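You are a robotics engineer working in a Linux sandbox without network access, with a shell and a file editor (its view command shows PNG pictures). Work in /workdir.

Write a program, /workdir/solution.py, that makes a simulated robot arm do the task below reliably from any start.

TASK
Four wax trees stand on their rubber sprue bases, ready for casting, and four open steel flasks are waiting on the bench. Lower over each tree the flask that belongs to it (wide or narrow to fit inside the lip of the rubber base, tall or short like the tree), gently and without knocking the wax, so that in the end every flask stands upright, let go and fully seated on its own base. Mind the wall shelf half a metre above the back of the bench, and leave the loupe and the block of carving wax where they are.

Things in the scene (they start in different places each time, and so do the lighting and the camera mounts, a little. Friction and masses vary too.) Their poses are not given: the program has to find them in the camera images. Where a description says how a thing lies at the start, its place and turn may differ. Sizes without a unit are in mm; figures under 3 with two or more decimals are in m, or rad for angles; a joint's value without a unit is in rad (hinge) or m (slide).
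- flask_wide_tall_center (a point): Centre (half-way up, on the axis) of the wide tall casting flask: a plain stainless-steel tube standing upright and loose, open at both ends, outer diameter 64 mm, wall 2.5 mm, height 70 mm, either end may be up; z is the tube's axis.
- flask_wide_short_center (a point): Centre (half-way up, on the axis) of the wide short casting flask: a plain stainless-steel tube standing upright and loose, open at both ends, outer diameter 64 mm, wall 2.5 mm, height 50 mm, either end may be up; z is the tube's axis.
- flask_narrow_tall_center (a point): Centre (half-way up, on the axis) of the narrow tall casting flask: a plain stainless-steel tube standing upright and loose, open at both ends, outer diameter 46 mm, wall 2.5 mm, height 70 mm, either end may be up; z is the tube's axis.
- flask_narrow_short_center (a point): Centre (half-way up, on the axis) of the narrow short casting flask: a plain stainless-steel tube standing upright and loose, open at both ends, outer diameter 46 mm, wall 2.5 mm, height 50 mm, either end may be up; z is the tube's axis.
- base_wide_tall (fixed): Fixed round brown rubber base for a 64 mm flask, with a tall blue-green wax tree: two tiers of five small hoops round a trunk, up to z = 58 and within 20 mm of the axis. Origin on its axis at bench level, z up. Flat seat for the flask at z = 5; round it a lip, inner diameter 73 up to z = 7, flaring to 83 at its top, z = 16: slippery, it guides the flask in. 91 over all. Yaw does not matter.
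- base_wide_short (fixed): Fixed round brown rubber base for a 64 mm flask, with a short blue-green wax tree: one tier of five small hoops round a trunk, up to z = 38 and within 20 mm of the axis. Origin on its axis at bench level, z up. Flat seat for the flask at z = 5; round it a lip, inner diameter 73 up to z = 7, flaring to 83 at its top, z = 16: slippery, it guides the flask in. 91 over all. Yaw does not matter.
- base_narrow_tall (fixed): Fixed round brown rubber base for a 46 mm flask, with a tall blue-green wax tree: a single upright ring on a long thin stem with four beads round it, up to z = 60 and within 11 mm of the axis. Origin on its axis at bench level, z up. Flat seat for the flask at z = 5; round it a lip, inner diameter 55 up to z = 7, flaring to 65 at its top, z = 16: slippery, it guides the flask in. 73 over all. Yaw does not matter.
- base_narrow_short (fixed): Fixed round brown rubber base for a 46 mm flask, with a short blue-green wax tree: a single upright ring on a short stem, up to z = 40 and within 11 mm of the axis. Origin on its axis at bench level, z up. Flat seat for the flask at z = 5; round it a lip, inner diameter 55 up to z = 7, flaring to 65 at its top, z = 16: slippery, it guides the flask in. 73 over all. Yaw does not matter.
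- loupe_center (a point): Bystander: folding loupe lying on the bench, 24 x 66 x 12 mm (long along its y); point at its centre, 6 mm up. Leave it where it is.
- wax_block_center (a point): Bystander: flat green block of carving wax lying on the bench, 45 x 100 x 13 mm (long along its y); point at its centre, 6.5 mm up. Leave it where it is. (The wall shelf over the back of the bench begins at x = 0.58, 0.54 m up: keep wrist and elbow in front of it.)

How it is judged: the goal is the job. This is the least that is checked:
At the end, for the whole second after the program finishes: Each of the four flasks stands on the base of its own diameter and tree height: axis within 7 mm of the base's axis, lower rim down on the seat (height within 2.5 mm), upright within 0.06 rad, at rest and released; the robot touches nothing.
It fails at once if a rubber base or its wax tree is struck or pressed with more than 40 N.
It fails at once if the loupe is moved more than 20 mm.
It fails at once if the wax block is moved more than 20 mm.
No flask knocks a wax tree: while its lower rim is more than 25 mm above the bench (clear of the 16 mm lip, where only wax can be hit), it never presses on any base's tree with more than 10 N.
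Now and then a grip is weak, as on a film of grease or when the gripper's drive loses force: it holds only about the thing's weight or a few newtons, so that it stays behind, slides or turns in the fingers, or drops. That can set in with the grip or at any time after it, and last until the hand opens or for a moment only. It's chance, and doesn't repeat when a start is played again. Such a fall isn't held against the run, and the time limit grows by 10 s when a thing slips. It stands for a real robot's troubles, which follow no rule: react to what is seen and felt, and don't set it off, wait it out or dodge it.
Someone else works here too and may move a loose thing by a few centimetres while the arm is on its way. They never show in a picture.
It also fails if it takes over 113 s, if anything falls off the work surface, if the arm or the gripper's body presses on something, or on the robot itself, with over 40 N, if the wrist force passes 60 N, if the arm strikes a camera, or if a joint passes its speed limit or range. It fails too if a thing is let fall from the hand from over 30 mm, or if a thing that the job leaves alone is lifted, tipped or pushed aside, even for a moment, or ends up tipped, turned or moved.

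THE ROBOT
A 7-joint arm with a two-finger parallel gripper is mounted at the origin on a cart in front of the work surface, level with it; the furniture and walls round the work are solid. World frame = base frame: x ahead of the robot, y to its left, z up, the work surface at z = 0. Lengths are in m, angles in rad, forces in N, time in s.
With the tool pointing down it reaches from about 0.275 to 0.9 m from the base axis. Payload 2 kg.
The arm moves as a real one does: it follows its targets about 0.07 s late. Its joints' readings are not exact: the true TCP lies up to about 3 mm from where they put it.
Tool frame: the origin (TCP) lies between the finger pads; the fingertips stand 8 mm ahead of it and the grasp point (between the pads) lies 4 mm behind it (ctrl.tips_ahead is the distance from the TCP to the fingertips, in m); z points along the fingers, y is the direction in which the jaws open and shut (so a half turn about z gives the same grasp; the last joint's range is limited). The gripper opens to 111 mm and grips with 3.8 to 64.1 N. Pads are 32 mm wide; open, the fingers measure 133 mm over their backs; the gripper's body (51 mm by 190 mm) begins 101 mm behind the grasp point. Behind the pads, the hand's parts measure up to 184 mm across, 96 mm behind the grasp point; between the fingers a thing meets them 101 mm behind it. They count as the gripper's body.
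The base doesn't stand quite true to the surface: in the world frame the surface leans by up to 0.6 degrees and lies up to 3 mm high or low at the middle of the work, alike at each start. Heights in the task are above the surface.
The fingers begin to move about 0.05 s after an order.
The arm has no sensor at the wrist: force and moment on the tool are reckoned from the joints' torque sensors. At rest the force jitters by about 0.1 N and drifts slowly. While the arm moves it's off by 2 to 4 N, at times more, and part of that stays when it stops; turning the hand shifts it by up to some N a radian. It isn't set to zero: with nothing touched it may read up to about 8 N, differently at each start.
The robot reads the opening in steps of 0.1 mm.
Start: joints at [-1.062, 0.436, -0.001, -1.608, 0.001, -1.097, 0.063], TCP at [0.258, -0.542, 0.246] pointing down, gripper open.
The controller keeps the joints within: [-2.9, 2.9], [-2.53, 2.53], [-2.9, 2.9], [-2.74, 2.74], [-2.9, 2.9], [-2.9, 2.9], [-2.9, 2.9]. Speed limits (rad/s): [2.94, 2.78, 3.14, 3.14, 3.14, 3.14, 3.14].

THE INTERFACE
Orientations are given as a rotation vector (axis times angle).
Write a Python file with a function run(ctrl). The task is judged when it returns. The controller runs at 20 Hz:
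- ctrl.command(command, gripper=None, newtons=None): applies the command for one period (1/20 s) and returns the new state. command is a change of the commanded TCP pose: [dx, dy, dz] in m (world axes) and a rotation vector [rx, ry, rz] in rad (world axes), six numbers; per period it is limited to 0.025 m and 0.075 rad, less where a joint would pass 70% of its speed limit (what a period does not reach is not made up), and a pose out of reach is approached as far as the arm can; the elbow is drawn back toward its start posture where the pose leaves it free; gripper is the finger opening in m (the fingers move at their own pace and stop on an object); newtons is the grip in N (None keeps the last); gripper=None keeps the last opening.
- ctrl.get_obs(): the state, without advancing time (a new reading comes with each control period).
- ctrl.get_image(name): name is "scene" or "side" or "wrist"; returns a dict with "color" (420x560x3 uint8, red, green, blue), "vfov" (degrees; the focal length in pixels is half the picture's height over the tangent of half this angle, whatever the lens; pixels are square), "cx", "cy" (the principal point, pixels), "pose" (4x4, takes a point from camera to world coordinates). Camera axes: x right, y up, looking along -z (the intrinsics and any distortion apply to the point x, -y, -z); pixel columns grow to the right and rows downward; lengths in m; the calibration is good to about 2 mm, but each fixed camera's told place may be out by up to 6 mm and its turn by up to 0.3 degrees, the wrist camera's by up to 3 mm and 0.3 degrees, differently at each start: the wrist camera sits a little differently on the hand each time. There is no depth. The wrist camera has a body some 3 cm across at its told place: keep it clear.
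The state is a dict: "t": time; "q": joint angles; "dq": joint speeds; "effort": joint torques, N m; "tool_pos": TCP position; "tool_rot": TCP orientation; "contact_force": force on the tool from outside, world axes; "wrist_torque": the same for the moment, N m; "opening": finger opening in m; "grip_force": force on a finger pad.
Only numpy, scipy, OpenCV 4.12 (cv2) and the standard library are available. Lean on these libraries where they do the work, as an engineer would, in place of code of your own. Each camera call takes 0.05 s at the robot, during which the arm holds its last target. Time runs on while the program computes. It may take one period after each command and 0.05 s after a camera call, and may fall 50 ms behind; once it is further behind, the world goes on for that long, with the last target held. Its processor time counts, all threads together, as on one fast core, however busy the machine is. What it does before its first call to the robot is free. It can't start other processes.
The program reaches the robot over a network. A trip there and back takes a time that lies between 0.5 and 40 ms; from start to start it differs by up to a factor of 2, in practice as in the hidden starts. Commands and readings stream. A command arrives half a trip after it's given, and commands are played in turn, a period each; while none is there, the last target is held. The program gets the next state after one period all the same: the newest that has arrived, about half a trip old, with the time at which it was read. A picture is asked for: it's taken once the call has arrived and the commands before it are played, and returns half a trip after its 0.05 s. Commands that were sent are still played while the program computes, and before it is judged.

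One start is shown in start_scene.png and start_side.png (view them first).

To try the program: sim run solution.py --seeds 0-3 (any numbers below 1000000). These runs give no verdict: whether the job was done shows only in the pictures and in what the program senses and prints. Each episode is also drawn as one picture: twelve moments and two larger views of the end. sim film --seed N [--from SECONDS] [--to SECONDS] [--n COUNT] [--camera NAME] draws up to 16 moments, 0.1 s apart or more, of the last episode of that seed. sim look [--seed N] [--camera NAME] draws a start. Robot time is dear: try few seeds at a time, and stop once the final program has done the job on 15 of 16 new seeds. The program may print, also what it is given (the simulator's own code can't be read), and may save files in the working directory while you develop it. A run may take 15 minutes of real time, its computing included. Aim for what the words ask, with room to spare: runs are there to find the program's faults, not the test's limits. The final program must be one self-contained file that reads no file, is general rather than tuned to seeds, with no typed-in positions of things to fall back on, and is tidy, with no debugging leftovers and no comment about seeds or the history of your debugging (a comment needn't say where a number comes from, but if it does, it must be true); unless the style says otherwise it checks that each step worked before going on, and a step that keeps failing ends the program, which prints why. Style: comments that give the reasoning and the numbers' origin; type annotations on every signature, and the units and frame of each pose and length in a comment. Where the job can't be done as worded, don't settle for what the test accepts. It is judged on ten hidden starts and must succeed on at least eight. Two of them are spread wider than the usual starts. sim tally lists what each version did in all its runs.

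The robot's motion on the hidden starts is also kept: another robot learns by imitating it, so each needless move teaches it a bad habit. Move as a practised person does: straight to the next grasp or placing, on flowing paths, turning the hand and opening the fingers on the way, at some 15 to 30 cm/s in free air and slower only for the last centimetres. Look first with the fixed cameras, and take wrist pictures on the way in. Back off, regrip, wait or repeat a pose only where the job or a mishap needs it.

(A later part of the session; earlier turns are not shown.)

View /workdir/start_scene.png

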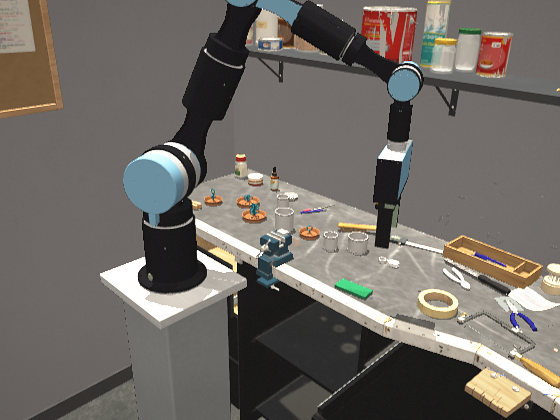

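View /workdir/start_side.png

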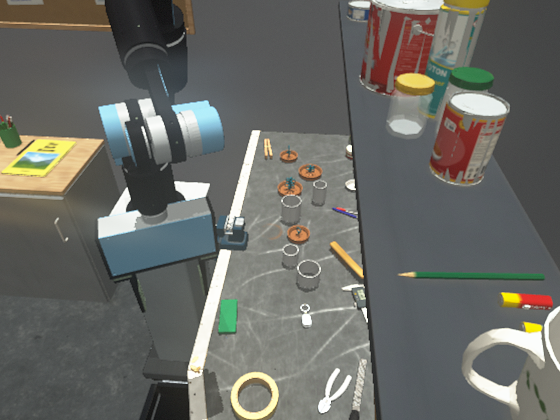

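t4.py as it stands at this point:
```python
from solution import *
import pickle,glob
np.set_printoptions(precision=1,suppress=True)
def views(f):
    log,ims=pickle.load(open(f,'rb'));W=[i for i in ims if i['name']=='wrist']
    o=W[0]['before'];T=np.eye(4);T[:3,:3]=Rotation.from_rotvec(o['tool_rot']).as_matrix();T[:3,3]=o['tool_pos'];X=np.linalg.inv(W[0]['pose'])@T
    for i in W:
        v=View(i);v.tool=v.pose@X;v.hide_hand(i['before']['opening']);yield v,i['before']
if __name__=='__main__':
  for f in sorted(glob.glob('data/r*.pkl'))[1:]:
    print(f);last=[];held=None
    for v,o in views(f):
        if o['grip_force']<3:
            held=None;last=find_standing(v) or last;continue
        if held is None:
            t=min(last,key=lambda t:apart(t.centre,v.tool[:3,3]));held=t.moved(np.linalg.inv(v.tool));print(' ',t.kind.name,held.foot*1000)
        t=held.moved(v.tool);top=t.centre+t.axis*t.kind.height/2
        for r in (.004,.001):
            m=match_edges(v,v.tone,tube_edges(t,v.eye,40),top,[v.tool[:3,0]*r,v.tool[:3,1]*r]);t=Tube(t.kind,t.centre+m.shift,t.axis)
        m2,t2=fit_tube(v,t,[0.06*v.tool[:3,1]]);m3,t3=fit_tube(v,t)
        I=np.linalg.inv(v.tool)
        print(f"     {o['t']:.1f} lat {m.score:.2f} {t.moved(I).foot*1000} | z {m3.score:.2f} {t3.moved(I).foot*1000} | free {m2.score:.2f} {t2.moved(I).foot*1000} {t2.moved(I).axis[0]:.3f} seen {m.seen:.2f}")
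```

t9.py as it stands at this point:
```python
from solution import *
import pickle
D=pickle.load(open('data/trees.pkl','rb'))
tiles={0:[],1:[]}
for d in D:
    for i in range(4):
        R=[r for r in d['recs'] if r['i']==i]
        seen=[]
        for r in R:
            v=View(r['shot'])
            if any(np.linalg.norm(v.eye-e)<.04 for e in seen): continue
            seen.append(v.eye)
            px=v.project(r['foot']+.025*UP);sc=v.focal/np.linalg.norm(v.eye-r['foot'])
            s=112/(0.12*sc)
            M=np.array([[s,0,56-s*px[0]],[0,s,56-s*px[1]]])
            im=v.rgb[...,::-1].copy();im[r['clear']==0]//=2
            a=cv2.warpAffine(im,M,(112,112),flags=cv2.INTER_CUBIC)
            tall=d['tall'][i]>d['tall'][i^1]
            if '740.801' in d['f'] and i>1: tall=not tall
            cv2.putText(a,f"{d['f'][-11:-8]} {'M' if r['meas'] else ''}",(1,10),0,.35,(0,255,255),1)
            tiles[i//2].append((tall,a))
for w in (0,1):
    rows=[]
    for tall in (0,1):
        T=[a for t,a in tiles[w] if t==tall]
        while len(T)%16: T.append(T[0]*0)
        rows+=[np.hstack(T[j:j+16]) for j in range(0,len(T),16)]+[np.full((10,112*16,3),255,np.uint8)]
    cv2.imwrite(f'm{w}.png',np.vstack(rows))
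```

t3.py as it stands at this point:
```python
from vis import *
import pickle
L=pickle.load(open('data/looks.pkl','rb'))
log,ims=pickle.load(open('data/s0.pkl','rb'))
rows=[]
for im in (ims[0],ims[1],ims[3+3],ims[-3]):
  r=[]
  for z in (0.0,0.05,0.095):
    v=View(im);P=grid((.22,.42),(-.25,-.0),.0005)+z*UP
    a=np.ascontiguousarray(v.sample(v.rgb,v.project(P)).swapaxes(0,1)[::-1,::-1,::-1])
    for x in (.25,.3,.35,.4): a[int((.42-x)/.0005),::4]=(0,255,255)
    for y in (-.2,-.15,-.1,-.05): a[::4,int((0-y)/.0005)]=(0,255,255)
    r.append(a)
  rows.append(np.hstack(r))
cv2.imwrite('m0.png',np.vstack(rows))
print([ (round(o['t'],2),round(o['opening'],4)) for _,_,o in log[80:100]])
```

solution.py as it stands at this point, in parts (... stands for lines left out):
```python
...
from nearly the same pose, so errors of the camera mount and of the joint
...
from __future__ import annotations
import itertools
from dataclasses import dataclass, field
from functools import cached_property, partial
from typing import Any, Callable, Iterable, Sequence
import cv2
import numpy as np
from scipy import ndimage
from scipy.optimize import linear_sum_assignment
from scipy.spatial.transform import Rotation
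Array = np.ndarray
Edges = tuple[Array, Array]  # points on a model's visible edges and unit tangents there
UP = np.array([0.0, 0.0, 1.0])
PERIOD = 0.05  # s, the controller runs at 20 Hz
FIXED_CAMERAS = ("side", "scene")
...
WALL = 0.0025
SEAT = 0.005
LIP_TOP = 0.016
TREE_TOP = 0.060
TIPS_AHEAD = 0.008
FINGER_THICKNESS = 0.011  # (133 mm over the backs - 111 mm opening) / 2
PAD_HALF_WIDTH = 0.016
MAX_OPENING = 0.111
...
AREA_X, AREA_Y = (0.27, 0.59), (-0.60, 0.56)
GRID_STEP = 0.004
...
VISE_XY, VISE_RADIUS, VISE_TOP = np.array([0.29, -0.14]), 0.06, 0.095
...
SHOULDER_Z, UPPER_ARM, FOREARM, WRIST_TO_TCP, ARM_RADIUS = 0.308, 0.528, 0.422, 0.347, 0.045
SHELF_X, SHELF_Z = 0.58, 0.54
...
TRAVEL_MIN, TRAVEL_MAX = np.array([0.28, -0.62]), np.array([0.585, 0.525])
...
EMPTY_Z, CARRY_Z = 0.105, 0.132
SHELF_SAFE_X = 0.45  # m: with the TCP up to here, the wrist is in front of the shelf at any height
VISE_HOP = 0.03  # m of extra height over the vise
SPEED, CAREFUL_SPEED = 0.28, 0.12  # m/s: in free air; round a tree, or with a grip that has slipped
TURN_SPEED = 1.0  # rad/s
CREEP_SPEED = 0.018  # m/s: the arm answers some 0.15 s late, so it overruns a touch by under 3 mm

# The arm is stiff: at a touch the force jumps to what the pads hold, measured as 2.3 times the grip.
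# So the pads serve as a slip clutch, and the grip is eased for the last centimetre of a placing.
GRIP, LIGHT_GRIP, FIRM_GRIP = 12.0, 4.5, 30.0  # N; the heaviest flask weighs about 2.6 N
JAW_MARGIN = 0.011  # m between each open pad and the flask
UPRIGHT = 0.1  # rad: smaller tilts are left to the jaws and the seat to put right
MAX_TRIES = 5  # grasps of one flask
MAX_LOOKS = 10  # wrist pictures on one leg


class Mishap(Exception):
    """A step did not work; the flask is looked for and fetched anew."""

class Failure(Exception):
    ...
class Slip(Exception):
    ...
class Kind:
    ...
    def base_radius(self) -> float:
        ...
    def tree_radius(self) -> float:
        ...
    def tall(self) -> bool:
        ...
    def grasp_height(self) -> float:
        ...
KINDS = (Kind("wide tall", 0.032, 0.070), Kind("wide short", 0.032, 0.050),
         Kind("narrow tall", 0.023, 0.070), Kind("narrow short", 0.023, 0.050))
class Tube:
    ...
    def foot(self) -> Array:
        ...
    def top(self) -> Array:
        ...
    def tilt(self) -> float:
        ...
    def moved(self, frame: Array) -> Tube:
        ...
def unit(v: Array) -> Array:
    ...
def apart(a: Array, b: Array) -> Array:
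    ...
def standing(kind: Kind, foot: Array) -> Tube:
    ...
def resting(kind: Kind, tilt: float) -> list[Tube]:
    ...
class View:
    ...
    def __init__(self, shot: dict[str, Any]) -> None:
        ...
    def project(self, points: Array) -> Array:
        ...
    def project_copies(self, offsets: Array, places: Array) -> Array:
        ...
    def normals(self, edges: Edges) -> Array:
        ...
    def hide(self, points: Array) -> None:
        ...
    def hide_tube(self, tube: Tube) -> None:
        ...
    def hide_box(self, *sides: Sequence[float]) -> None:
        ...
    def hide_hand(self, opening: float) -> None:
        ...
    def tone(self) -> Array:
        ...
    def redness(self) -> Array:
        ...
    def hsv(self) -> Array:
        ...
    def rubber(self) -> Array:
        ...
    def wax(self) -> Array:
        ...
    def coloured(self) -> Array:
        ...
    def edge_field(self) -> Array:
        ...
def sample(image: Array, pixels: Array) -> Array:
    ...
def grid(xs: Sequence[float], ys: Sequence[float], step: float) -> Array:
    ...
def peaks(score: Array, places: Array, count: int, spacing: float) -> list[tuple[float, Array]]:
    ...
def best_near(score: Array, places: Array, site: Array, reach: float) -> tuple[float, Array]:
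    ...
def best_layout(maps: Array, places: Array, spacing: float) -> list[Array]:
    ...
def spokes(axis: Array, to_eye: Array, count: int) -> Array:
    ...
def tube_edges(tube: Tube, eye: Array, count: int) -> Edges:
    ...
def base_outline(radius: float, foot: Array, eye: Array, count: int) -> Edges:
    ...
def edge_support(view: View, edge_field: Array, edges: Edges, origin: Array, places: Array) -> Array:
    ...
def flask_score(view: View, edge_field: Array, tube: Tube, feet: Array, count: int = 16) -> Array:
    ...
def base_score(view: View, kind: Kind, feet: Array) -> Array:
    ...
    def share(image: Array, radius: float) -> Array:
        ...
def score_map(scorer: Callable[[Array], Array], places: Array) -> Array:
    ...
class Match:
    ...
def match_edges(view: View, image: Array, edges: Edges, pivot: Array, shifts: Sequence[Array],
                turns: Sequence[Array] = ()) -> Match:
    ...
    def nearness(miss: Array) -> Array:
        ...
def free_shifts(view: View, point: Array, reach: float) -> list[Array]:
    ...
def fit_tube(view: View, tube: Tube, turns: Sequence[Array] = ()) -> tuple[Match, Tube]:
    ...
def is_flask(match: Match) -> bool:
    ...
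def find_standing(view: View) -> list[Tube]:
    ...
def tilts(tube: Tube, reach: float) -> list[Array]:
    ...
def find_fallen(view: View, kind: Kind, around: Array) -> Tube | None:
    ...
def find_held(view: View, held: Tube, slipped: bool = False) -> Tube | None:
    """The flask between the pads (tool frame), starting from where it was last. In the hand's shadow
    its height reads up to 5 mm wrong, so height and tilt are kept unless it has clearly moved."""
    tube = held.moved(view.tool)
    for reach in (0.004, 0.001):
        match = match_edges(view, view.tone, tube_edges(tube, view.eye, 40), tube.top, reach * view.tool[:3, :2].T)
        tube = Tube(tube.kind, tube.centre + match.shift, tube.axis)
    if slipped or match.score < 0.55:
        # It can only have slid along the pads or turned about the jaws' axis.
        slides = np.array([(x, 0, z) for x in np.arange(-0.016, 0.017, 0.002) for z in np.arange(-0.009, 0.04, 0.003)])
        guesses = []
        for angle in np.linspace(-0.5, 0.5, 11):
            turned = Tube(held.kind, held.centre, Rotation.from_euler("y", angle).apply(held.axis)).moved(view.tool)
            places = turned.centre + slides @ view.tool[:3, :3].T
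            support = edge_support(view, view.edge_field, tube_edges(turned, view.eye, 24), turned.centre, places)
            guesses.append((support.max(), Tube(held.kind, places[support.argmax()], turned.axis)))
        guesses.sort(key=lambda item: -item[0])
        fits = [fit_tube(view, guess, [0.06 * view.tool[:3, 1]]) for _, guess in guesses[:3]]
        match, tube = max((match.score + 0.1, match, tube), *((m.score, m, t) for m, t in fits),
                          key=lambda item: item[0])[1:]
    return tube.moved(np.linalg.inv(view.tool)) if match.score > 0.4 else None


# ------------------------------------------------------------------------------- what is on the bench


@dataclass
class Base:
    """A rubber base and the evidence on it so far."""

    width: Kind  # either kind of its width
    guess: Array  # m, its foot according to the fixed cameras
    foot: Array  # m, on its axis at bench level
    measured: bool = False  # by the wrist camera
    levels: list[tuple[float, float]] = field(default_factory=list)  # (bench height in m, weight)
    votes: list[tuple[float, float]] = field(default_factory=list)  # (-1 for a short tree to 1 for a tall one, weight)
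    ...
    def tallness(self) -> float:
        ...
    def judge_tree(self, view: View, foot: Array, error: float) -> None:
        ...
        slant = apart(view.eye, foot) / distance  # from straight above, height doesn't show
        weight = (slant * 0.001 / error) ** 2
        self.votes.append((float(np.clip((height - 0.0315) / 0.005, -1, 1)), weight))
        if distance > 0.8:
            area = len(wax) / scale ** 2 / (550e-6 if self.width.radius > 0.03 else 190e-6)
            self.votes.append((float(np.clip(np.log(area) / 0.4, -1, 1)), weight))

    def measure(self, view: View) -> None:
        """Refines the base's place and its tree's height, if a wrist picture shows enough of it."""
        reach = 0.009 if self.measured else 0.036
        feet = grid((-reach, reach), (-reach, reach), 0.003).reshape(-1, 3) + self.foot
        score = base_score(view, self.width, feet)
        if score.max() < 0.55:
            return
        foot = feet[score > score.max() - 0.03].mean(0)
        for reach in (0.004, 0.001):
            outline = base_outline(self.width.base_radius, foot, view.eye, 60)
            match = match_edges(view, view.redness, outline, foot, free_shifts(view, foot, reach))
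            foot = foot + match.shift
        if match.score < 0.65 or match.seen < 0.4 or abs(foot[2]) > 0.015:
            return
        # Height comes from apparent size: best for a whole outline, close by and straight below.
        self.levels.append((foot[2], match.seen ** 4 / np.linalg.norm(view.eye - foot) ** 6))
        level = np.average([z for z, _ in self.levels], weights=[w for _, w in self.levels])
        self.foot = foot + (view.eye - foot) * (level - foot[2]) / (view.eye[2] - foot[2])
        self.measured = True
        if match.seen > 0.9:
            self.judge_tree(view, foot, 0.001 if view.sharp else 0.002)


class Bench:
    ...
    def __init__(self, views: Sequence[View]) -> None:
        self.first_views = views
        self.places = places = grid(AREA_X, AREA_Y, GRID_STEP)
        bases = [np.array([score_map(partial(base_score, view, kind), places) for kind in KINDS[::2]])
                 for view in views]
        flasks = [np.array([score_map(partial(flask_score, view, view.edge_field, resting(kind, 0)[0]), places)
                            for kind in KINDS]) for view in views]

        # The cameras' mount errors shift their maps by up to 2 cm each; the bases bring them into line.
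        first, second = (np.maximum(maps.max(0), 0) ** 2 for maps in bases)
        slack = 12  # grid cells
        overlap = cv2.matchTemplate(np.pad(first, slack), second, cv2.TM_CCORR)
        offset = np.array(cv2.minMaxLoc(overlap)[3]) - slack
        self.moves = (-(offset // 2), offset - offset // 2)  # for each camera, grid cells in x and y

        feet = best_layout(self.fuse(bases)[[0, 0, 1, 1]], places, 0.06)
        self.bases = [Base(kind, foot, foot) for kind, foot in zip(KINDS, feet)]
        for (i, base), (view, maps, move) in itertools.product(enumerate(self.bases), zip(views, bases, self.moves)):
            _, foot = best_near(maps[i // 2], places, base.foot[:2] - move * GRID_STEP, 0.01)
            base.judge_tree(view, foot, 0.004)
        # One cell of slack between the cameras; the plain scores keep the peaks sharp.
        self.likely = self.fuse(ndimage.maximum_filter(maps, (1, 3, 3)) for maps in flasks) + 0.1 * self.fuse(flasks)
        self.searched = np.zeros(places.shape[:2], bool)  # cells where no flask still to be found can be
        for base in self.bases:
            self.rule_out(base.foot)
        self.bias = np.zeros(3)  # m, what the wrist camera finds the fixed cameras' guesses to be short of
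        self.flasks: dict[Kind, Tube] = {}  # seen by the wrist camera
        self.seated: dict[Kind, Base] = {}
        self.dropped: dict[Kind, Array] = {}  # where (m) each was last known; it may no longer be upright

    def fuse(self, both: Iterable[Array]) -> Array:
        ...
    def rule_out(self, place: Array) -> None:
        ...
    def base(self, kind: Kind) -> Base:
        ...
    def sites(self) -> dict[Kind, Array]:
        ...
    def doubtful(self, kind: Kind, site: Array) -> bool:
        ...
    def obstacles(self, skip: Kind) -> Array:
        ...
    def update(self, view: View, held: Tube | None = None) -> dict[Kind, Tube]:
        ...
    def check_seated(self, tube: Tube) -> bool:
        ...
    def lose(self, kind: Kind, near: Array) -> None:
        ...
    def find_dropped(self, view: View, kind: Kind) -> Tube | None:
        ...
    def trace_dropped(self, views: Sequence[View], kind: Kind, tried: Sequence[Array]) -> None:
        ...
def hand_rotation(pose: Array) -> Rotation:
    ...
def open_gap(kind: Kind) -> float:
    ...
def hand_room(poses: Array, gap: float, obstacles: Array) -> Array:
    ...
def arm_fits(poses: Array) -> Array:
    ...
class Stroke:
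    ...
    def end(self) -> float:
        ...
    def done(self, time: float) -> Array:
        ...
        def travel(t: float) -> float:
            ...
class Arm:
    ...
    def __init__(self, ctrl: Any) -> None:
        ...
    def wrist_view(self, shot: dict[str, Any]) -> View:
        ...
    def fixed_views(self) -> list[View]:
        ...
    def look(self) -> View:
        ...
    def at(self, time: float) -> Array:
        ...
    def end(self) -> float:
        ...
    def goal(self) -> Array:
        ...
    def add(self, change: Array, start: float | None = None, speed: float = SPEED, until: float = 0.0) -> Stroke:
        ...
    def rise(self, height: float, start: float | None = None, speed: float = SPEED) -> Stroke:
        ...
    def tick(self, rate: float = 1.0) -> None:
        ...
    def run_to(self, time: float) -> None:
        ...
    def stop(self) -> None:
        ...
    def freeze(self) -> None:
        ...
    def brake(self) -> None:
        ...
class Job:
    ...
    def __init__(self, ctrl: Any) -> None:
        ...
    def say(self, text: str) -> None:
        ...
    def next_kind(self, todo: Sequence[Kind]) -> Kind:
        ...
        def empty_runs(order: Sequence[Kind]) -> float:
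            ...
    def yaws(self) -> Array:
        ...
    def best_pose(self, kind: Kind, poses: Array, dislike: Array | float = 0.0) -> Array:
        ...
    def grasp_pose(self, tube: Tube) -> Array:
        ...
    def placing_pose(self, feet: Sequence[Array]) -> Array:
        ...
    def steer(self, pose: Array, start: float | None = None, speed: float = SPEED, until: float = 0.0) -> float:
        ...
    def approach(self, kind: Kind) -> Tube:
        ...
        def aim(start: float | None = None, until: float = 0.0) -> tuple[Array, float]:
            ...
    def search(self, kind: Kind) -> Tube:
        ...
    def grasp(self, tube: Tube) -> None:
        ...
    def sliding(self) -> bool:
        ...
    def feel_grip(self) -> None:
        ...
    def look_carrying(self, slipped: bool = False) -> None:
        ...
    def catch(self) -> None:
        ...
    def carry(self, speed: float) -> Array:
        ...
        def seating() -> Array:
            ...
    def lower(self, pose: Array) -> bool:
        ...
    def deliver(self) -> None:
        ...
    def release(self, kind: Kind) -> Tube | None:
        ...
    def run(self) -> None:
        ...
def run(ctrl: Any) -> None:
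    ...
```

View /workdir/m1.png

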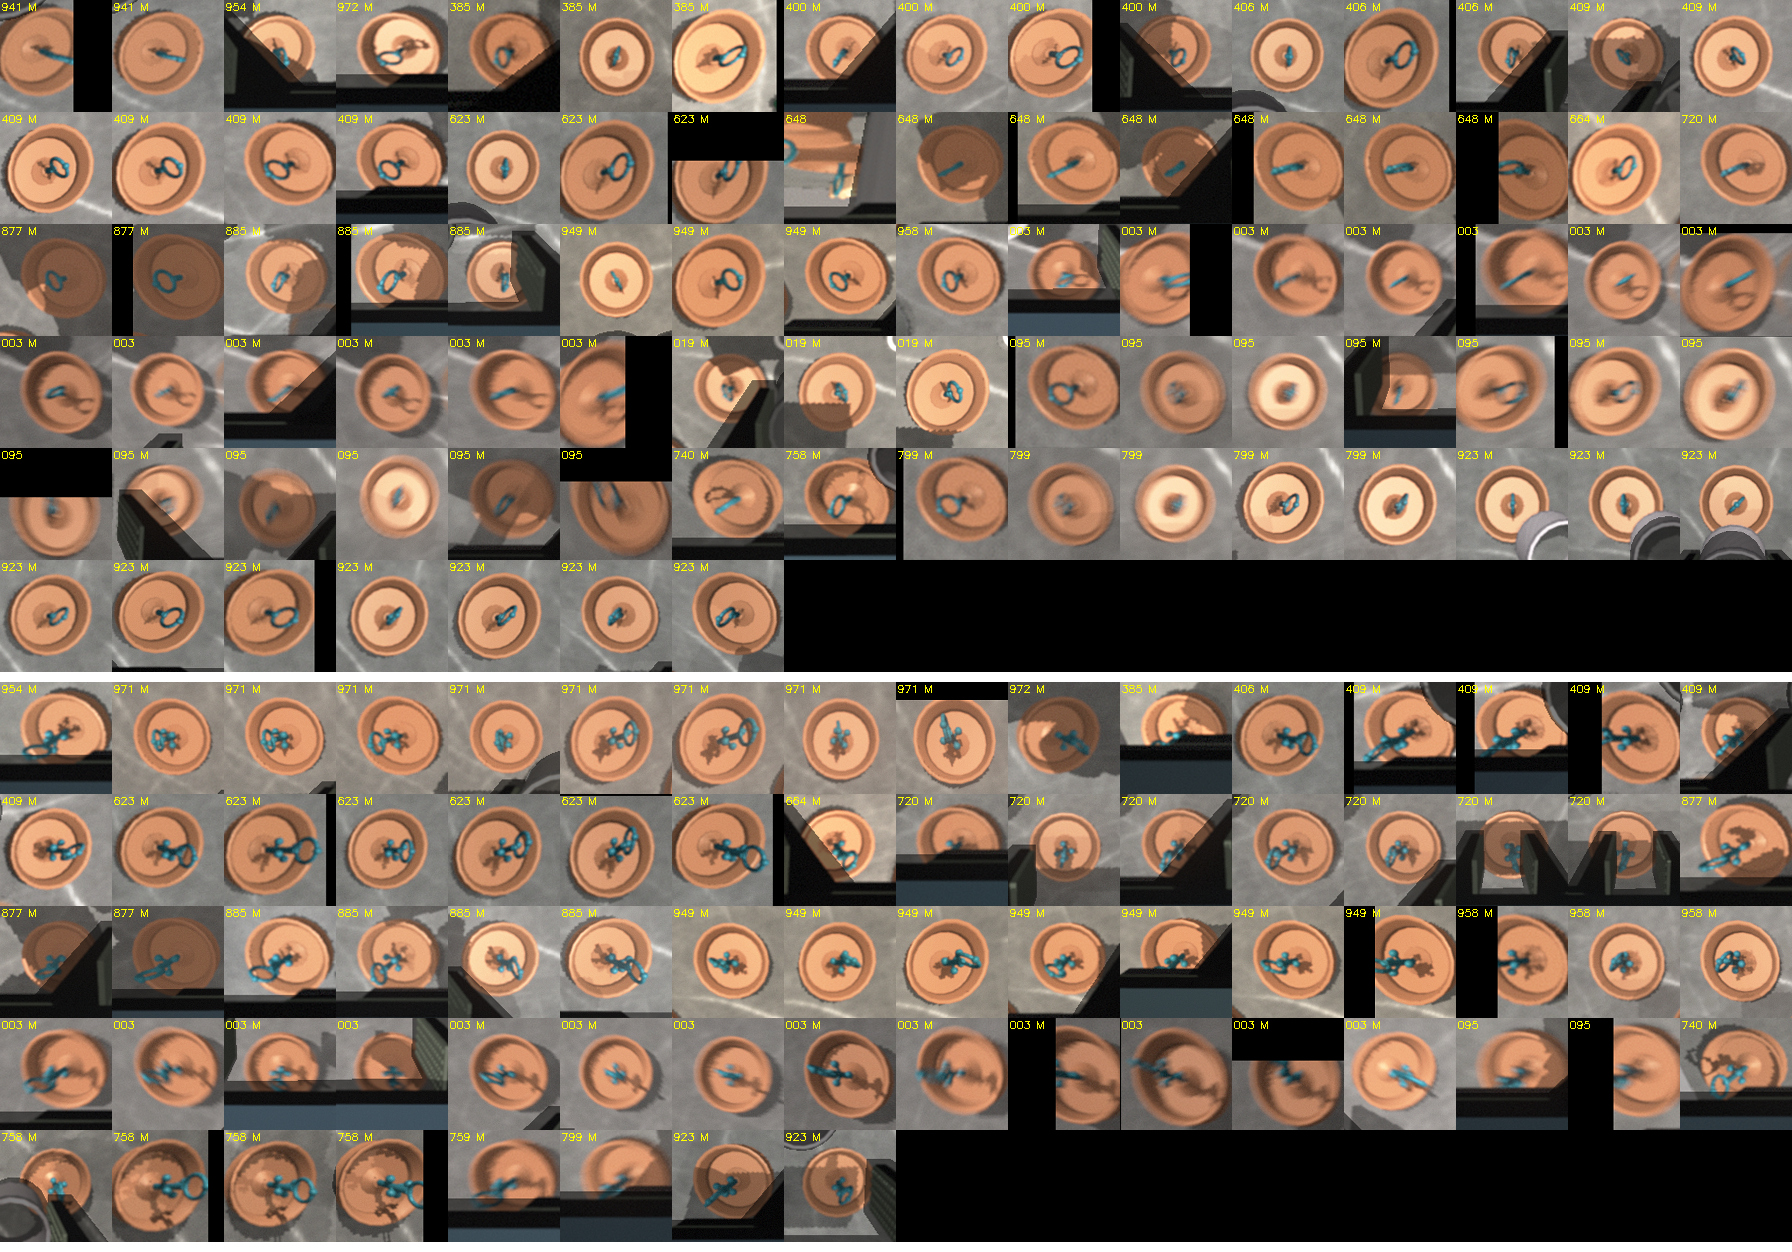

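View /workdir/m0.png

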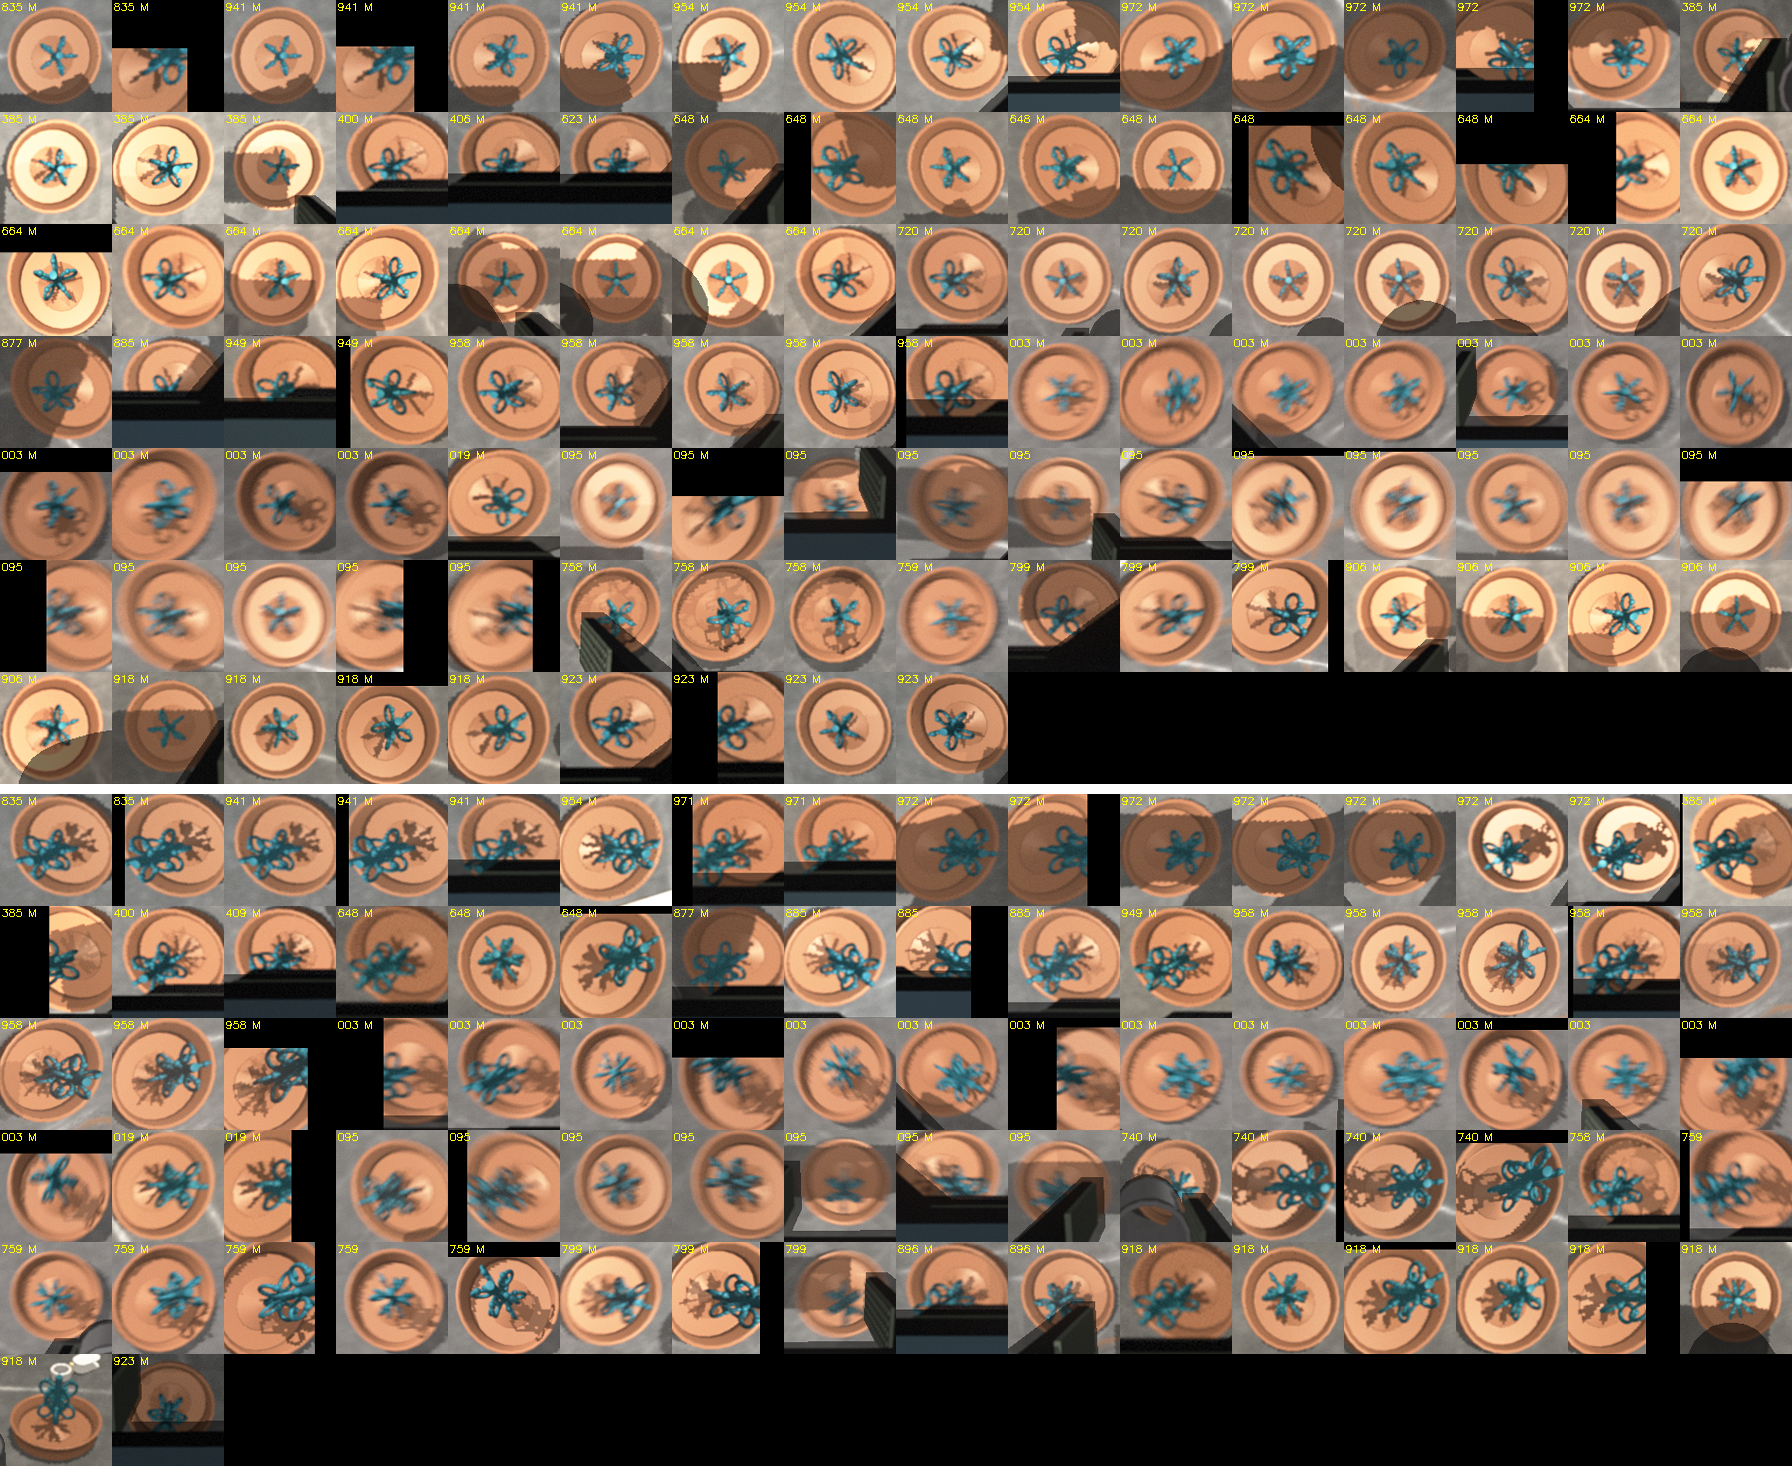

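```bash
cd /workdir && cat > t10.py <<'P'
from solution import *
import pickle
D=pickle.load(open('data/trees.pkl','rb'))
rows=[]
for d in D:
    for r in d['recs']:
        i=r['i'];v=View(r['shot']);v.clear=r['clear'].astype(np.float32)
        if not r['meas']: continue
        tall=d['tall'][i]>d['tall'][i^1]
        if '740.801' in d['f'] and i>1: tall=not tall
        k=KINDS[0 if i<2 else 2];foot=r['foot']
        low,high=v.project(np.array([foot+.008*UP,foot+TREE_TOP*UP]))
        mid=foot+.03*UP
        dist=np.linalg.norm(v.eye-mid);depth=-(mid-v.eye)@v.pose[:3,2]
        scale=v.focal/depth
        pxarea=(depth/v.focal)**2*depth/dist  # m2 of a pixel, square to the ray
        region=np.zeros(v.wax.shape,np.uint8)
        cv2.line(region,np.rint(low).astype(int),np.rint(high).astype(int),1,int(2*k.tree_radius*scale)+3)
        px=cv2.findNonZero(region)
        seen=sample(v.clear,px).sum()/(np.pi*(k.tree_radius*scale+1.5)**2+np.linalg.norm(high-low)*(2*k.tree_radius*scale+3))
        ins=sample(v.clear,np.linspace(low,high,8)[None]).min()>.5
        rgb=v.rgb.astype(np.float32)
        g=(rgb[...,1]-rgb[...,0])/(rgb[...,1]+rgb[...,0]+10)
        hard=sample(v.wax,px).ravel()
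        res=[]
        for w in (hard,np.clip((sample(g,px).ravel()+.12)/.3,0,1)*sample(v.clear,px).ravel()*(np.abs(sample(g,px).ravel()+0.0)>-1),(sample(g,px).ravel()>.03)*sample(v.clear,px).ravel()):
            c=(px[:,0]*w[:,None]).sum(0)/(w.sum()+1e-9)
            res+=[w.sum()*pxarea*1e6,1000*(.008+.052*(c-low)@(high-low)/((high-low)@(high-low)))]
        blur=d['f'][-11:-8] in('003','095','759','799')
        rows.append((i//2,tall,apart(v.eye,foot)/np.linalg.norm(v.eye-foot),seen,ins,blur,*res))
R=np.array(rows,float);np.save('data/feat.npy',R)
im=np.full((900,1800,3),255,np.uint8)
for w in (0,1):
  for col,(c,top) in enumerate(((6,(1000,400)[w]),(10,(1000,400)[w]),(11,60))):
    x0,y0=col*600+40,w*450+420
    cv2.rectangle(im,(x0,y0),(x0+540,y0-400),(0,0,0))
    for t in range(0,11):
        cv2.putText(im,f'{top*t/10:.0f}',(x0-38,y0-40*t),0,.4,(0,0,0));cv2.line(im,(x0,y0-40*t),(x0+540,y0-40*t),(220,220,220));cv2.putText(im,f'{t/10}',(x0+54*t,y0+14),0,.4,(0,0,0))
    for r in R[R[:,0]==w]:
        p=(int(x0+540*r[2]),int(y0-400*np.clip(r[c]/top,0,1)));colr=(0,0,255) if r[1] else (255,0,0)
        if not r[4]: cv2.drawMarker(im,p,colr,cv2.MARKER_TILTED_CROSS,6)
        else: cv2.circle(im,p,4,colr,1 if r[5] else -1)
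cv2.imwrite('m0.png',im)
P
python3 t10.py
```

View /workdir/m0.png

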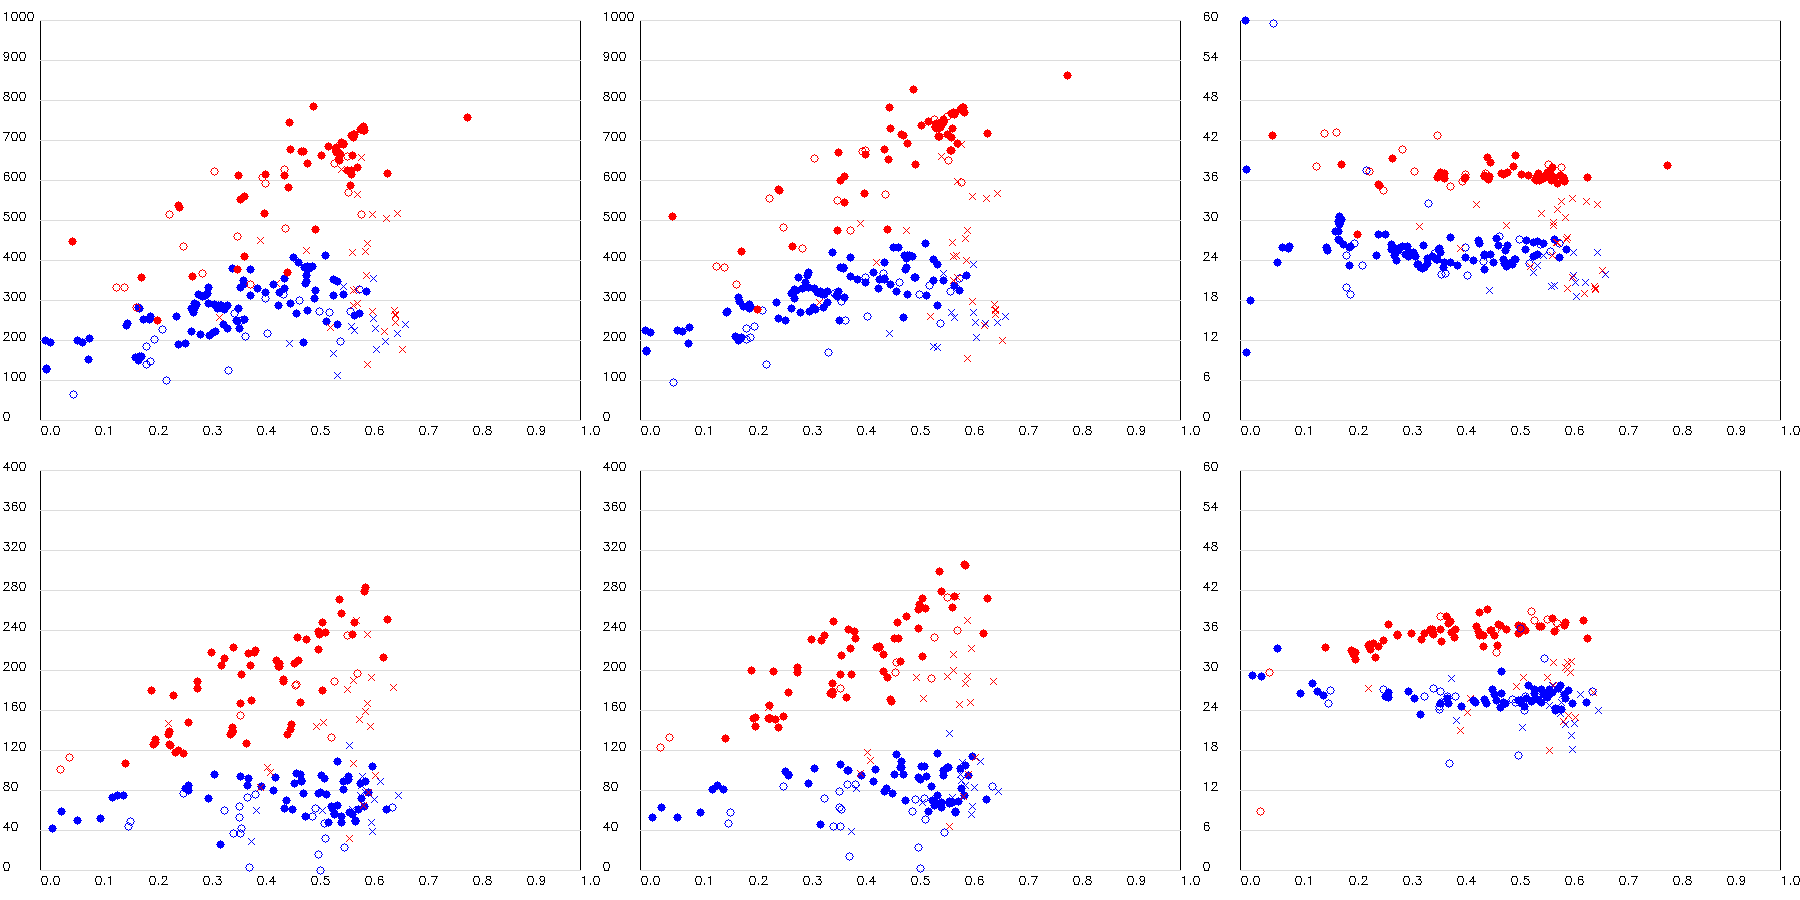

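```bash
cd /workdir && cp solution.py old_v9.py && python3 - <<'P'
s=open('solution.py').read()
a=s.index("    votes: list[tuple[float, float]] = field")
b=s.index("    def measure(self, view: View)")
s=s[:a]+'''    tallness: float = 0.0  # sum of weighted votes, each from -1 for a short tree to 1 for a tall one

    def judge_tree(self, view: View, foot: Array, weight: float) -> None:
        """Votes twice on the tree of a base at `foot` (m). Measured in the pictures: the wax's centroid is
        26 mm up on a short tree and 37 mm on a tall one, and a tall one covers about twice the area. From
        above the dividing area is 260 mm2 if wide and 85 if narrow; from the side it is 2.4 times that."""
        low, high = view.project(np.array([foot + 0.008 * UP, foot + TREE_TOP * UP]))
        ray = view.eye - foot - 0.03 * UP
        distance, depth = np.linalg.norm(ray), ray @ view.pose[:3, 2]
        scale = view.focal / depth  # pixels per m
        region = np.zeros(view.wax.shape, np.uint8)
        girth = int(2 * self.width.tree_radius * scale) + 3
        cv2.line(region, np.rint(low).astype(int), np.rint(high).astype(int), 1, girth)
        if sample(view.clear, np.linspace(low, high, 8)[None]).min() < 0.5:  # the trunk is not all in sight
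            return
        wax = cv2.findNonZero(region * view.wax)
        if wax is None or len(wax) < 3:
            return
        height = 0.008 + (TREE_TOP - 0.008) * (wax.mean(0)[0] - low) @ (high - low) / ((high - low) @ (high - low))
        slant = np.hypot(*ray[:2]) / distance  # from straight above, height doesn't show
        if slant > 0.2 and not 0.021 < height < 0.046:  # part of it is hidden, or another tree shows behind it
            return
        area = len(wax) / scale ** 2 * depth / distance
        divide = (260e-6 if self.width.radius > 0.03 else 85e-6) * (1 + 1.4 * slant)
        self.tallness += weight * (np.clip((height - 0.0315) / 0.005, -1, 1) * min(1.0, (slant / 0.4) ** 2)
                                   + np.clip(np.log(area / divide) / 0.4, -1, 1))

'''+s[b:]
s=s.replace('''        if match.seen > 0.9:
            self.judge_tree(view, foot, 0.001 if view.sharp else 0.002)
''','''        self.judge_tree(view, foot, WRIST_VOTE)
''')
s=s.replace("base.judge_tree(view, foot, 0.004)","base.judge_tree(view, foot, 1.0)")
s=s.replace("MAX_TRIES = 5","WRIST_VOTE = 5.0  # a fixed camera's votes count 1 each, so one wrist picture outweighs all eight on a pair of trees\nMAX_TRIES = 5")
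open('solution.py','w').write(s)
P
cat > t11.py <<'P'
from solution import *
import pickle,glob
from t4 import views
L=pickle.load(open('data/looks.pkl','rb'))
rng=np.random.default_rng(1);M=[]
for s in range(40):
    V=[]
    for n in ('side','scene'):
        sh=dict(L[n,s]);T=sh['pose'].copy();T[:3,3]+=rng.uniform(-.004,.004,3);T[:3,:3]=Rotation.from_rotvec(rng.uniform(-.003,.003,3)).as_matrix()@T[:3,:3];sh['pose']=T;V.append(View(sh))
    b=Bench(V);t=[x.tallness for x in b.bases];M.append((abs(t[0]-t[1]),abs(t[2]-t[3])))
print(np.round(np.sort(M,0).T,1))
D={d['f']:d for d in pickle.load(open('data/trees.pkl','rb'))}
for f in sorted(D):
    log,ims=pickle.load(open(f,'rb'))
    b=Bench([View(i) for i in ims[:2]]);d=D[f]
    sg=[np.sign(d['tall'][i]-d['tall'][i+1])*(-1 if '740.801' in f and i else 1) for i in (0,2)]
    mg=lambda w:round(float(sg[w]*(b.bases[2*w].tallness-b.bases[2*w+1].tallness)),1)
    fixed=[mg(0),mg(1)];first=[None,None];held=None
    for v,o in views(f):
        hd=None
        if o['grip_force']>3:
            if held is None and b.flasks:
                t=min(b.flasks.values(),key=lambda t:apart(t.centre,v.tool[:3,3]))
                if apart(t.centre,v.tool[:3,3])<.03: held=t.moved(np.linalg.inv(v.tool))
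            if held is None: continue
            hd=held.moved(v.tool)
        elif held is not None:
            t=held.moved(v.tool); b.flasks[t.kind]=t; held=None
            for i,x in enumerate(b.bases):
                if apart(x.foot,t.centre)<.02:
                    b.seated[t.kind]=x
                    if first[i//2] is None: first[i//2]=mg(i//2)
        b.update(v,hd)
    print(f[-11:],fixed,first,[mg(0),mg(1)])
P
python3 t11.py
```

```text
[[3.9 4.6 5.5 5.8 5.9 5.9 6.  6.  6.1 6.2 6.2 6.4 6.4 6.5 6.5 6.5 6.5 6.6
  6.6 6.6 6.7 6.8 6.8 6.8 6.8 6.9 6.9 7.1 7.2 7.2 7.3 7.4 7.4 7.5 7.5 7.5
  7.5 7.6 7.6 7.8]
 [0.7 2.6 3.  4.  4.4 4.4 4.9 5.  5.2 5.3 5.3 5.5 5.5 5.5 5.5 5.9 5.9 6.3
  6.4 6.4 6.4 6.5 6.5 6.6 6.6 6.7 6.8 6.8 6.9 6.9 6.9 7.1 7.2 7.2 7.3 7.3
  7.6 7.6 7.7 7.9]]
835.333.pkl [7.1, 7.4] [None, 7.4] [290.6, 7.4]
941.713.pkl [7.1, 7.4] [46.3, 7.4] [46.3, 17.4]
954.358.pkl [6.8, 6.4] [31.5, 6.4] [50.8, 16.4]
971.994.pkl [4.5, 7.9] [4.5, 7.9] [4.5, 54.2]
972.952.pkl [7.2, 6.0] [92.3, 15.5] [92.3, 15.5]
385.512.pkl [7.3, 5.8] [14.3, 31.2] [43.9, 31.2]
400.915.pkl [7.5, 5.7] [24.9, 15.7] [24.9, 35.7]
406.270.pkl [6.6, 6.5] [6.6, 40.0] [6.6, 40.0]
409.707.pkl [7.1, 6.9] [7.1, 74.7] [7.1, 84.6]
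623.339.pkl [6.6, 6.5] [6.6, None] [6.6, 136.8]
648.224.pkl [6.5, 2.3] [29.6, None] [89.9, 82.3]
664.584.pkl [5.4, 4.8] [None, 22.1] [92.9, 22.1]
720.041.pkl [7.1, 6.2] [15.8, None] [187.3, 163.1]
877.757.pkl [6.4, 6.4] [15.1, 24.6] [22.4, 41.7]
885.450.pkl [6.0, 5.0] [14.9, 5.0] [14.9, 13.8]
885.506.pkl [4.0, 7.6] [4.0, 44.4] [12.2, 61.3]
949.842.pkl [7.4, 6.3] [15.6, 64.0] [25.6, 72.3]
958.645.pkl [6.5, 6.0] [69.7, 22.2] [69.7, 30.7]
003.706.pkl [7.5, 6.6] [None, None] [158.3, 140.3]
019.543.pkl [6.9, 5.4] [24.3, 22.4] [24.3, 31.8]
095.294.pkl [7.3, 5.3] [None, None] [20.4, 34.6]
740.801.pkl [6.7, -0.2] [6.7, 9.8] [30.6, 9.8]
758.045.pkl [7.0, 7.5] [15.7, 27.4] [68.4, 37.2]
759.734.pkl [7.5, 6.6] [7.5, 6.6] [31.5, 6.6]
799.675.pkl [7.3, 5.3] [52.1, 51.4] [52.1, 51.4]
896.244.pkl [7.1, 6.2] [None, None] [11.1, 6.2]
906.931.pkl [5.4, 4.8] [None, None] [93.8, 4.8]
918.856.pkl [6.5, 2.3] [61.4, 2.3] [98.9, 2.3]
923.552.pkl [6.6, 6.5] [30.6, 64.0] [30.6, 91.8]
```

```bash
cd /workdir && cat > t12.py <<'P'
import pickle,glob,sys,numpy as np
from scipy.spatial.transform import Rotation as R
np.set_printoptions(precision=1,suppress=True,linewidth=200)
lim=np.array([2.94,2.78,3.14,3.14,3.14,3.14,3.14])
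for f in sorted(glob.glob('data/r*.pkl'))[int(sys.argv[1]):]:
    log,ims=pickle.load(open(f,'rb'));o=ims[0]['before']
    p=np.array(o['tool_pos']);r=R.from_rotvec(o['tool_rot'])
    for c,g,o,dt in log:
        p=p+c[:3];r=R.from_rotvec(c[3:])*r
        if len(sys.argv)>2 and sys.argv[2] in f and np.abs(o['dq']/lim).max()>.45: print(round(o['t'],2),np.round(o['q'],2).tolist(),np.round(o['dq']/lim,2).tolist())
    print(f[-11:],(p-o['tool_pos'])*1000,(r*R.from_rotvec(o['tool_rot']).inv()).as_rotvec()*1000,round(max(np.abs(l[2]['dq']/lim).max() for l in log),2))
P
python3 t12.py 0 918.856
```

```text
835.333.pkl [-0.9 -0.4 -1.7] [-2.8  4.3  0. ] 0.22
941.713.pkl [-1.  -0.3 -1.9] [-2.3  3.8 -0.1] 0.22
954.358.pkl [-0.6 -0.5 -1.7] [-3.2  3.6  0. ] 0.25
971.994.pkl [-1.1 -0.  -1.9] [-2.1  3.9  0.3] 0.21
972.952.pkl [-1.  -0.4 -1.9] [-2.8  4.7  0.2] 0.2
385.512.pkl [-0.8 -0.7 -2.7] [-4.   4.2  0.2] 0.2
400.915.pkl [-0.7 -0.4 -2.2] [-2.7  4.2  0.1] 0.21
406.270.pkl [-0.3  0.2 -0.3] [ 0.3  0.7 -0.5] 0.19
409.707.pkl [-1.3 -0.2 -2.5] [-1.9  6.2  0.2] 0.2
623.339.pkl [-1.2 -0.7 -3.2] [-4.3  5.1  0.9] 0.62
648.224.pkl [ 0.5  0.5 -0.4] [0.3 0.5 0.1] 0.71
664.584.pkl [ 4.4 -1.8  0.9] [ 0.9  1.  -4.3] 0.38
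720.041.pkl [-0.9 -0.4 -2.2] [-2.8  4.3  0.2] 0.26
877.757.pkl [-1.1 -0.7 -2.7] [-4.   5.2  0.1] 0.23
885.450.pkl [-0.9  0.7  0.1] [-0.1  1.2  1.9] 0.21
885.506.pkl [-1.1 -0.7 -3.3] [-4.2  4.6 -0.1] 0.22
949.842.pkl [-0.9 -0.3 -2.7] [-2.9  4.   0. ] 0.22
958.645.pkl [-1.1 -0.3 -2.6] [-2.3  5.2  0.1] 0.23
003.706.pkl [8.  8.6 0.4] [-0.6  0.9  1.3] 0.32
019.543.pkl [-1.3  1.  -2.5] [3.1 5.5 0.1] 0.22
095.294.pkl [ 1.8 12.4 -1.6] [-0.5  1.6 -1.5] 0.37
740.801.pkl [-0.8 -0.6 -3.2] [-2.9  4.5 -0.5] 0.22
758.045.pkl [-0.8 -0.6 -2.6] [-3.6  4.3  0.2] 0.2
759.734.pkl [-1.5 -0.4 -2.9] [-3.2  5.7  0.2] 0.21
799.675.pkl [-1.1  1.1 -2.9] [2.9 5.  0.1] 0.22
896.244.pkl [-0.2  0.4 -0.3] [ 0.3  0.7 -0. ] 0.18
906.931.pkl [ 0.   0.5 -0.4] [ 0.3  0.8 -0. ] 0.22
21.62 [-0.14, 0.38, -0.1, -2.08, -0.07, -0.64, 1.09] [0.46, -0.02, -0.24, -0.15, -0.35, 0.27, 0.47]
21.67 [-0.07, 0.38, -0.14, -2.1, -0.12, -0.6, 1.17] [0.5, 0.01, -0.28, -0.15, -0.38, 0.26, 0.51]
21.72 [0.01, 0.38, -0.18, -2.12, -0.19, -0.56, 1.25] [0.54, 0.04, -0.32, -0.14, -0.4, 0.25, 0.54]
21.77 [0.09, 0.39, -0.24, -2.14, -0.25, -0.52, 1.34] [0.58, 0.09, -0.37, -0.12, -0.4, 0.24, 0.57]
21.82 [0.18, 0.41, -0.3, -2.16, -0.31, -0.49, 1.42] [0.62, 0.14, -0.41, -0.11, -0.39, 0.23, 0.57]
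21.87 [0.27, 0.43, -0.37, -2.18, -0.37, -0.45, 1.51] [0.64, 0.19, -0.45, -0.1, -0.37, 0.22, 0.56]
21.92 [0.37, 0.46, -0.44, -2.19, -0.43, -0.42, 1.6] [0.66, 0.25, -0.48, -0.09, -0.32, 0.22, 0.54]
21.97 [0.46, 0.5, -0.52, -2.2, -0.47, -0.38, 1.68] [0.65, 0.32, -0.49, -0.08, -0.26, 0.22, 0.5]
22.02 [0.56, 0.55, -0.59, -2.22, -0.51, -0.35, 1.76] [0.63, 0.38, -0.48, -0.07, -0.18, 0.23, 0.44]
22.07 [0.65, 0.6, -0.67, -2.23, -0.53, -0.31, 1.82] [0.59, 0.43, -0.45, -0.06, -0.11, 0.23, 0.39]
22.12 [0.73, 0.67, -0.73, -2.23, -0.54, -0.28, 1.88] [0.53, 0.48, -0.4, -0.05, -0.04, 0.22, 0.33]
22.17 [0.8, 0.74, -0.79, -2.24, -0.54, -0.24, 1.93] [0.46, 0.5, -0.34, -0.04, 0.01, 0.2, 0.27]
22.22 [0.86, 0.81, -0.84, -2.25, -0.54, -0.21, 1.97] [0.38, 0.5, -0.27, -0.03, 0.06, 0.17, 0.21]
22.27 [0.91, 0.87, -0.88, -2.25, -0.53, -0.19, 1.99] [0.3, 0.45, -0.2, -0.02, 0.09, 0.14, 0.16]
25.02 [0.89, 0.84, -0.9, -2.29, -0.27, -0.03, 1.52] [-0.33, -0.49, 0.19, -0.06, -0.24, 0.06, -0.37]
25.07 [0.84, 0.77, -0.87, -2.3, -0.31, -0.03, 1.46] [-0.42, -0.55, 0.27, -0.04, -0.26, -0.01, -0.39]
25.12 [0.77, 0.69, -0.82, -2.3, -0.35, -0.04, 1.4] [-0.51, -0.58, 0.37, -0.01, -0.27, -0.11, -0.41]
25.18 [0.69, 0.61, -0.75, -2.3, -0.39, -0.06, 1.34] [-0.62, -0.58, 0.49, 0.0, -0.27, -0.19, -0.39]
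25.23 [0.59, 0.53, -0.67, -2.3, -0.43, -0.09, 1.28] [-0.7, -0.53, 0.58, 0.01, -0.22, -0.23, -0.36]
25.27 [0.48, 0.46, -0.57, -2.3, -0.46, -0.13, 1.22] [-0.73, -0.43, 0.63, 0.01, -0.11, -0.24, -0.37]
25.32 [0.37, 0.41, -0.47, -2.3, -0.46, -0.17, 1.16] [-0.73, -0.32, 0.64, 0.01, -0.01, -0.24, -0.4]
25.38 [0.27, 0.37, -0.37, -2.3, -0.46, -0.21, 1.09] [-0.72, -0.23, 0.64, 0.02, 0.07, -0.25, -0.45]
25.43 [0.16, 0.34, -0.27, -2.29, -0.44, -0.25, 1.02] [-0.71, -0.17, 0.64, 0.04, 0.17, -0.27, -0.53]
25.48 [0.06, 0.32, -0.17, -2.28, -0.41, -0.29, 0.93] [-0.7, -0.12, 0.63, 0.07, 0.26, -0.31, -0.63]
25.52 [-0.04, 0.31, -0.07, -2.27, -0.36, -0.34, 0.82] [-0.67, -0.08, 0.6, 0.11, 0.31, -0.35, -0.68]
25.57 [-0.13, 0.3, 0.01, -2.25, -0.31, -0.4, 0.72] [-0.57, -0.03, 0.49, 0.15, 0.3, -0.36, -0.65]
25.62 [-0.21, 0.3, 0.08, -2.22, -0.27, -0.45, 0.62] [-0.41, 0.02, 0.33, 0.17, 0.24, -0.32, -0.54]
918.856.pkl [ 0.7 -1.1  1.2] [44.9 70.7 96.1] 0.73
923.552.pkl [-1.2 -0.  -2.5] [-2.1  5.6  0.4] 0.35
```

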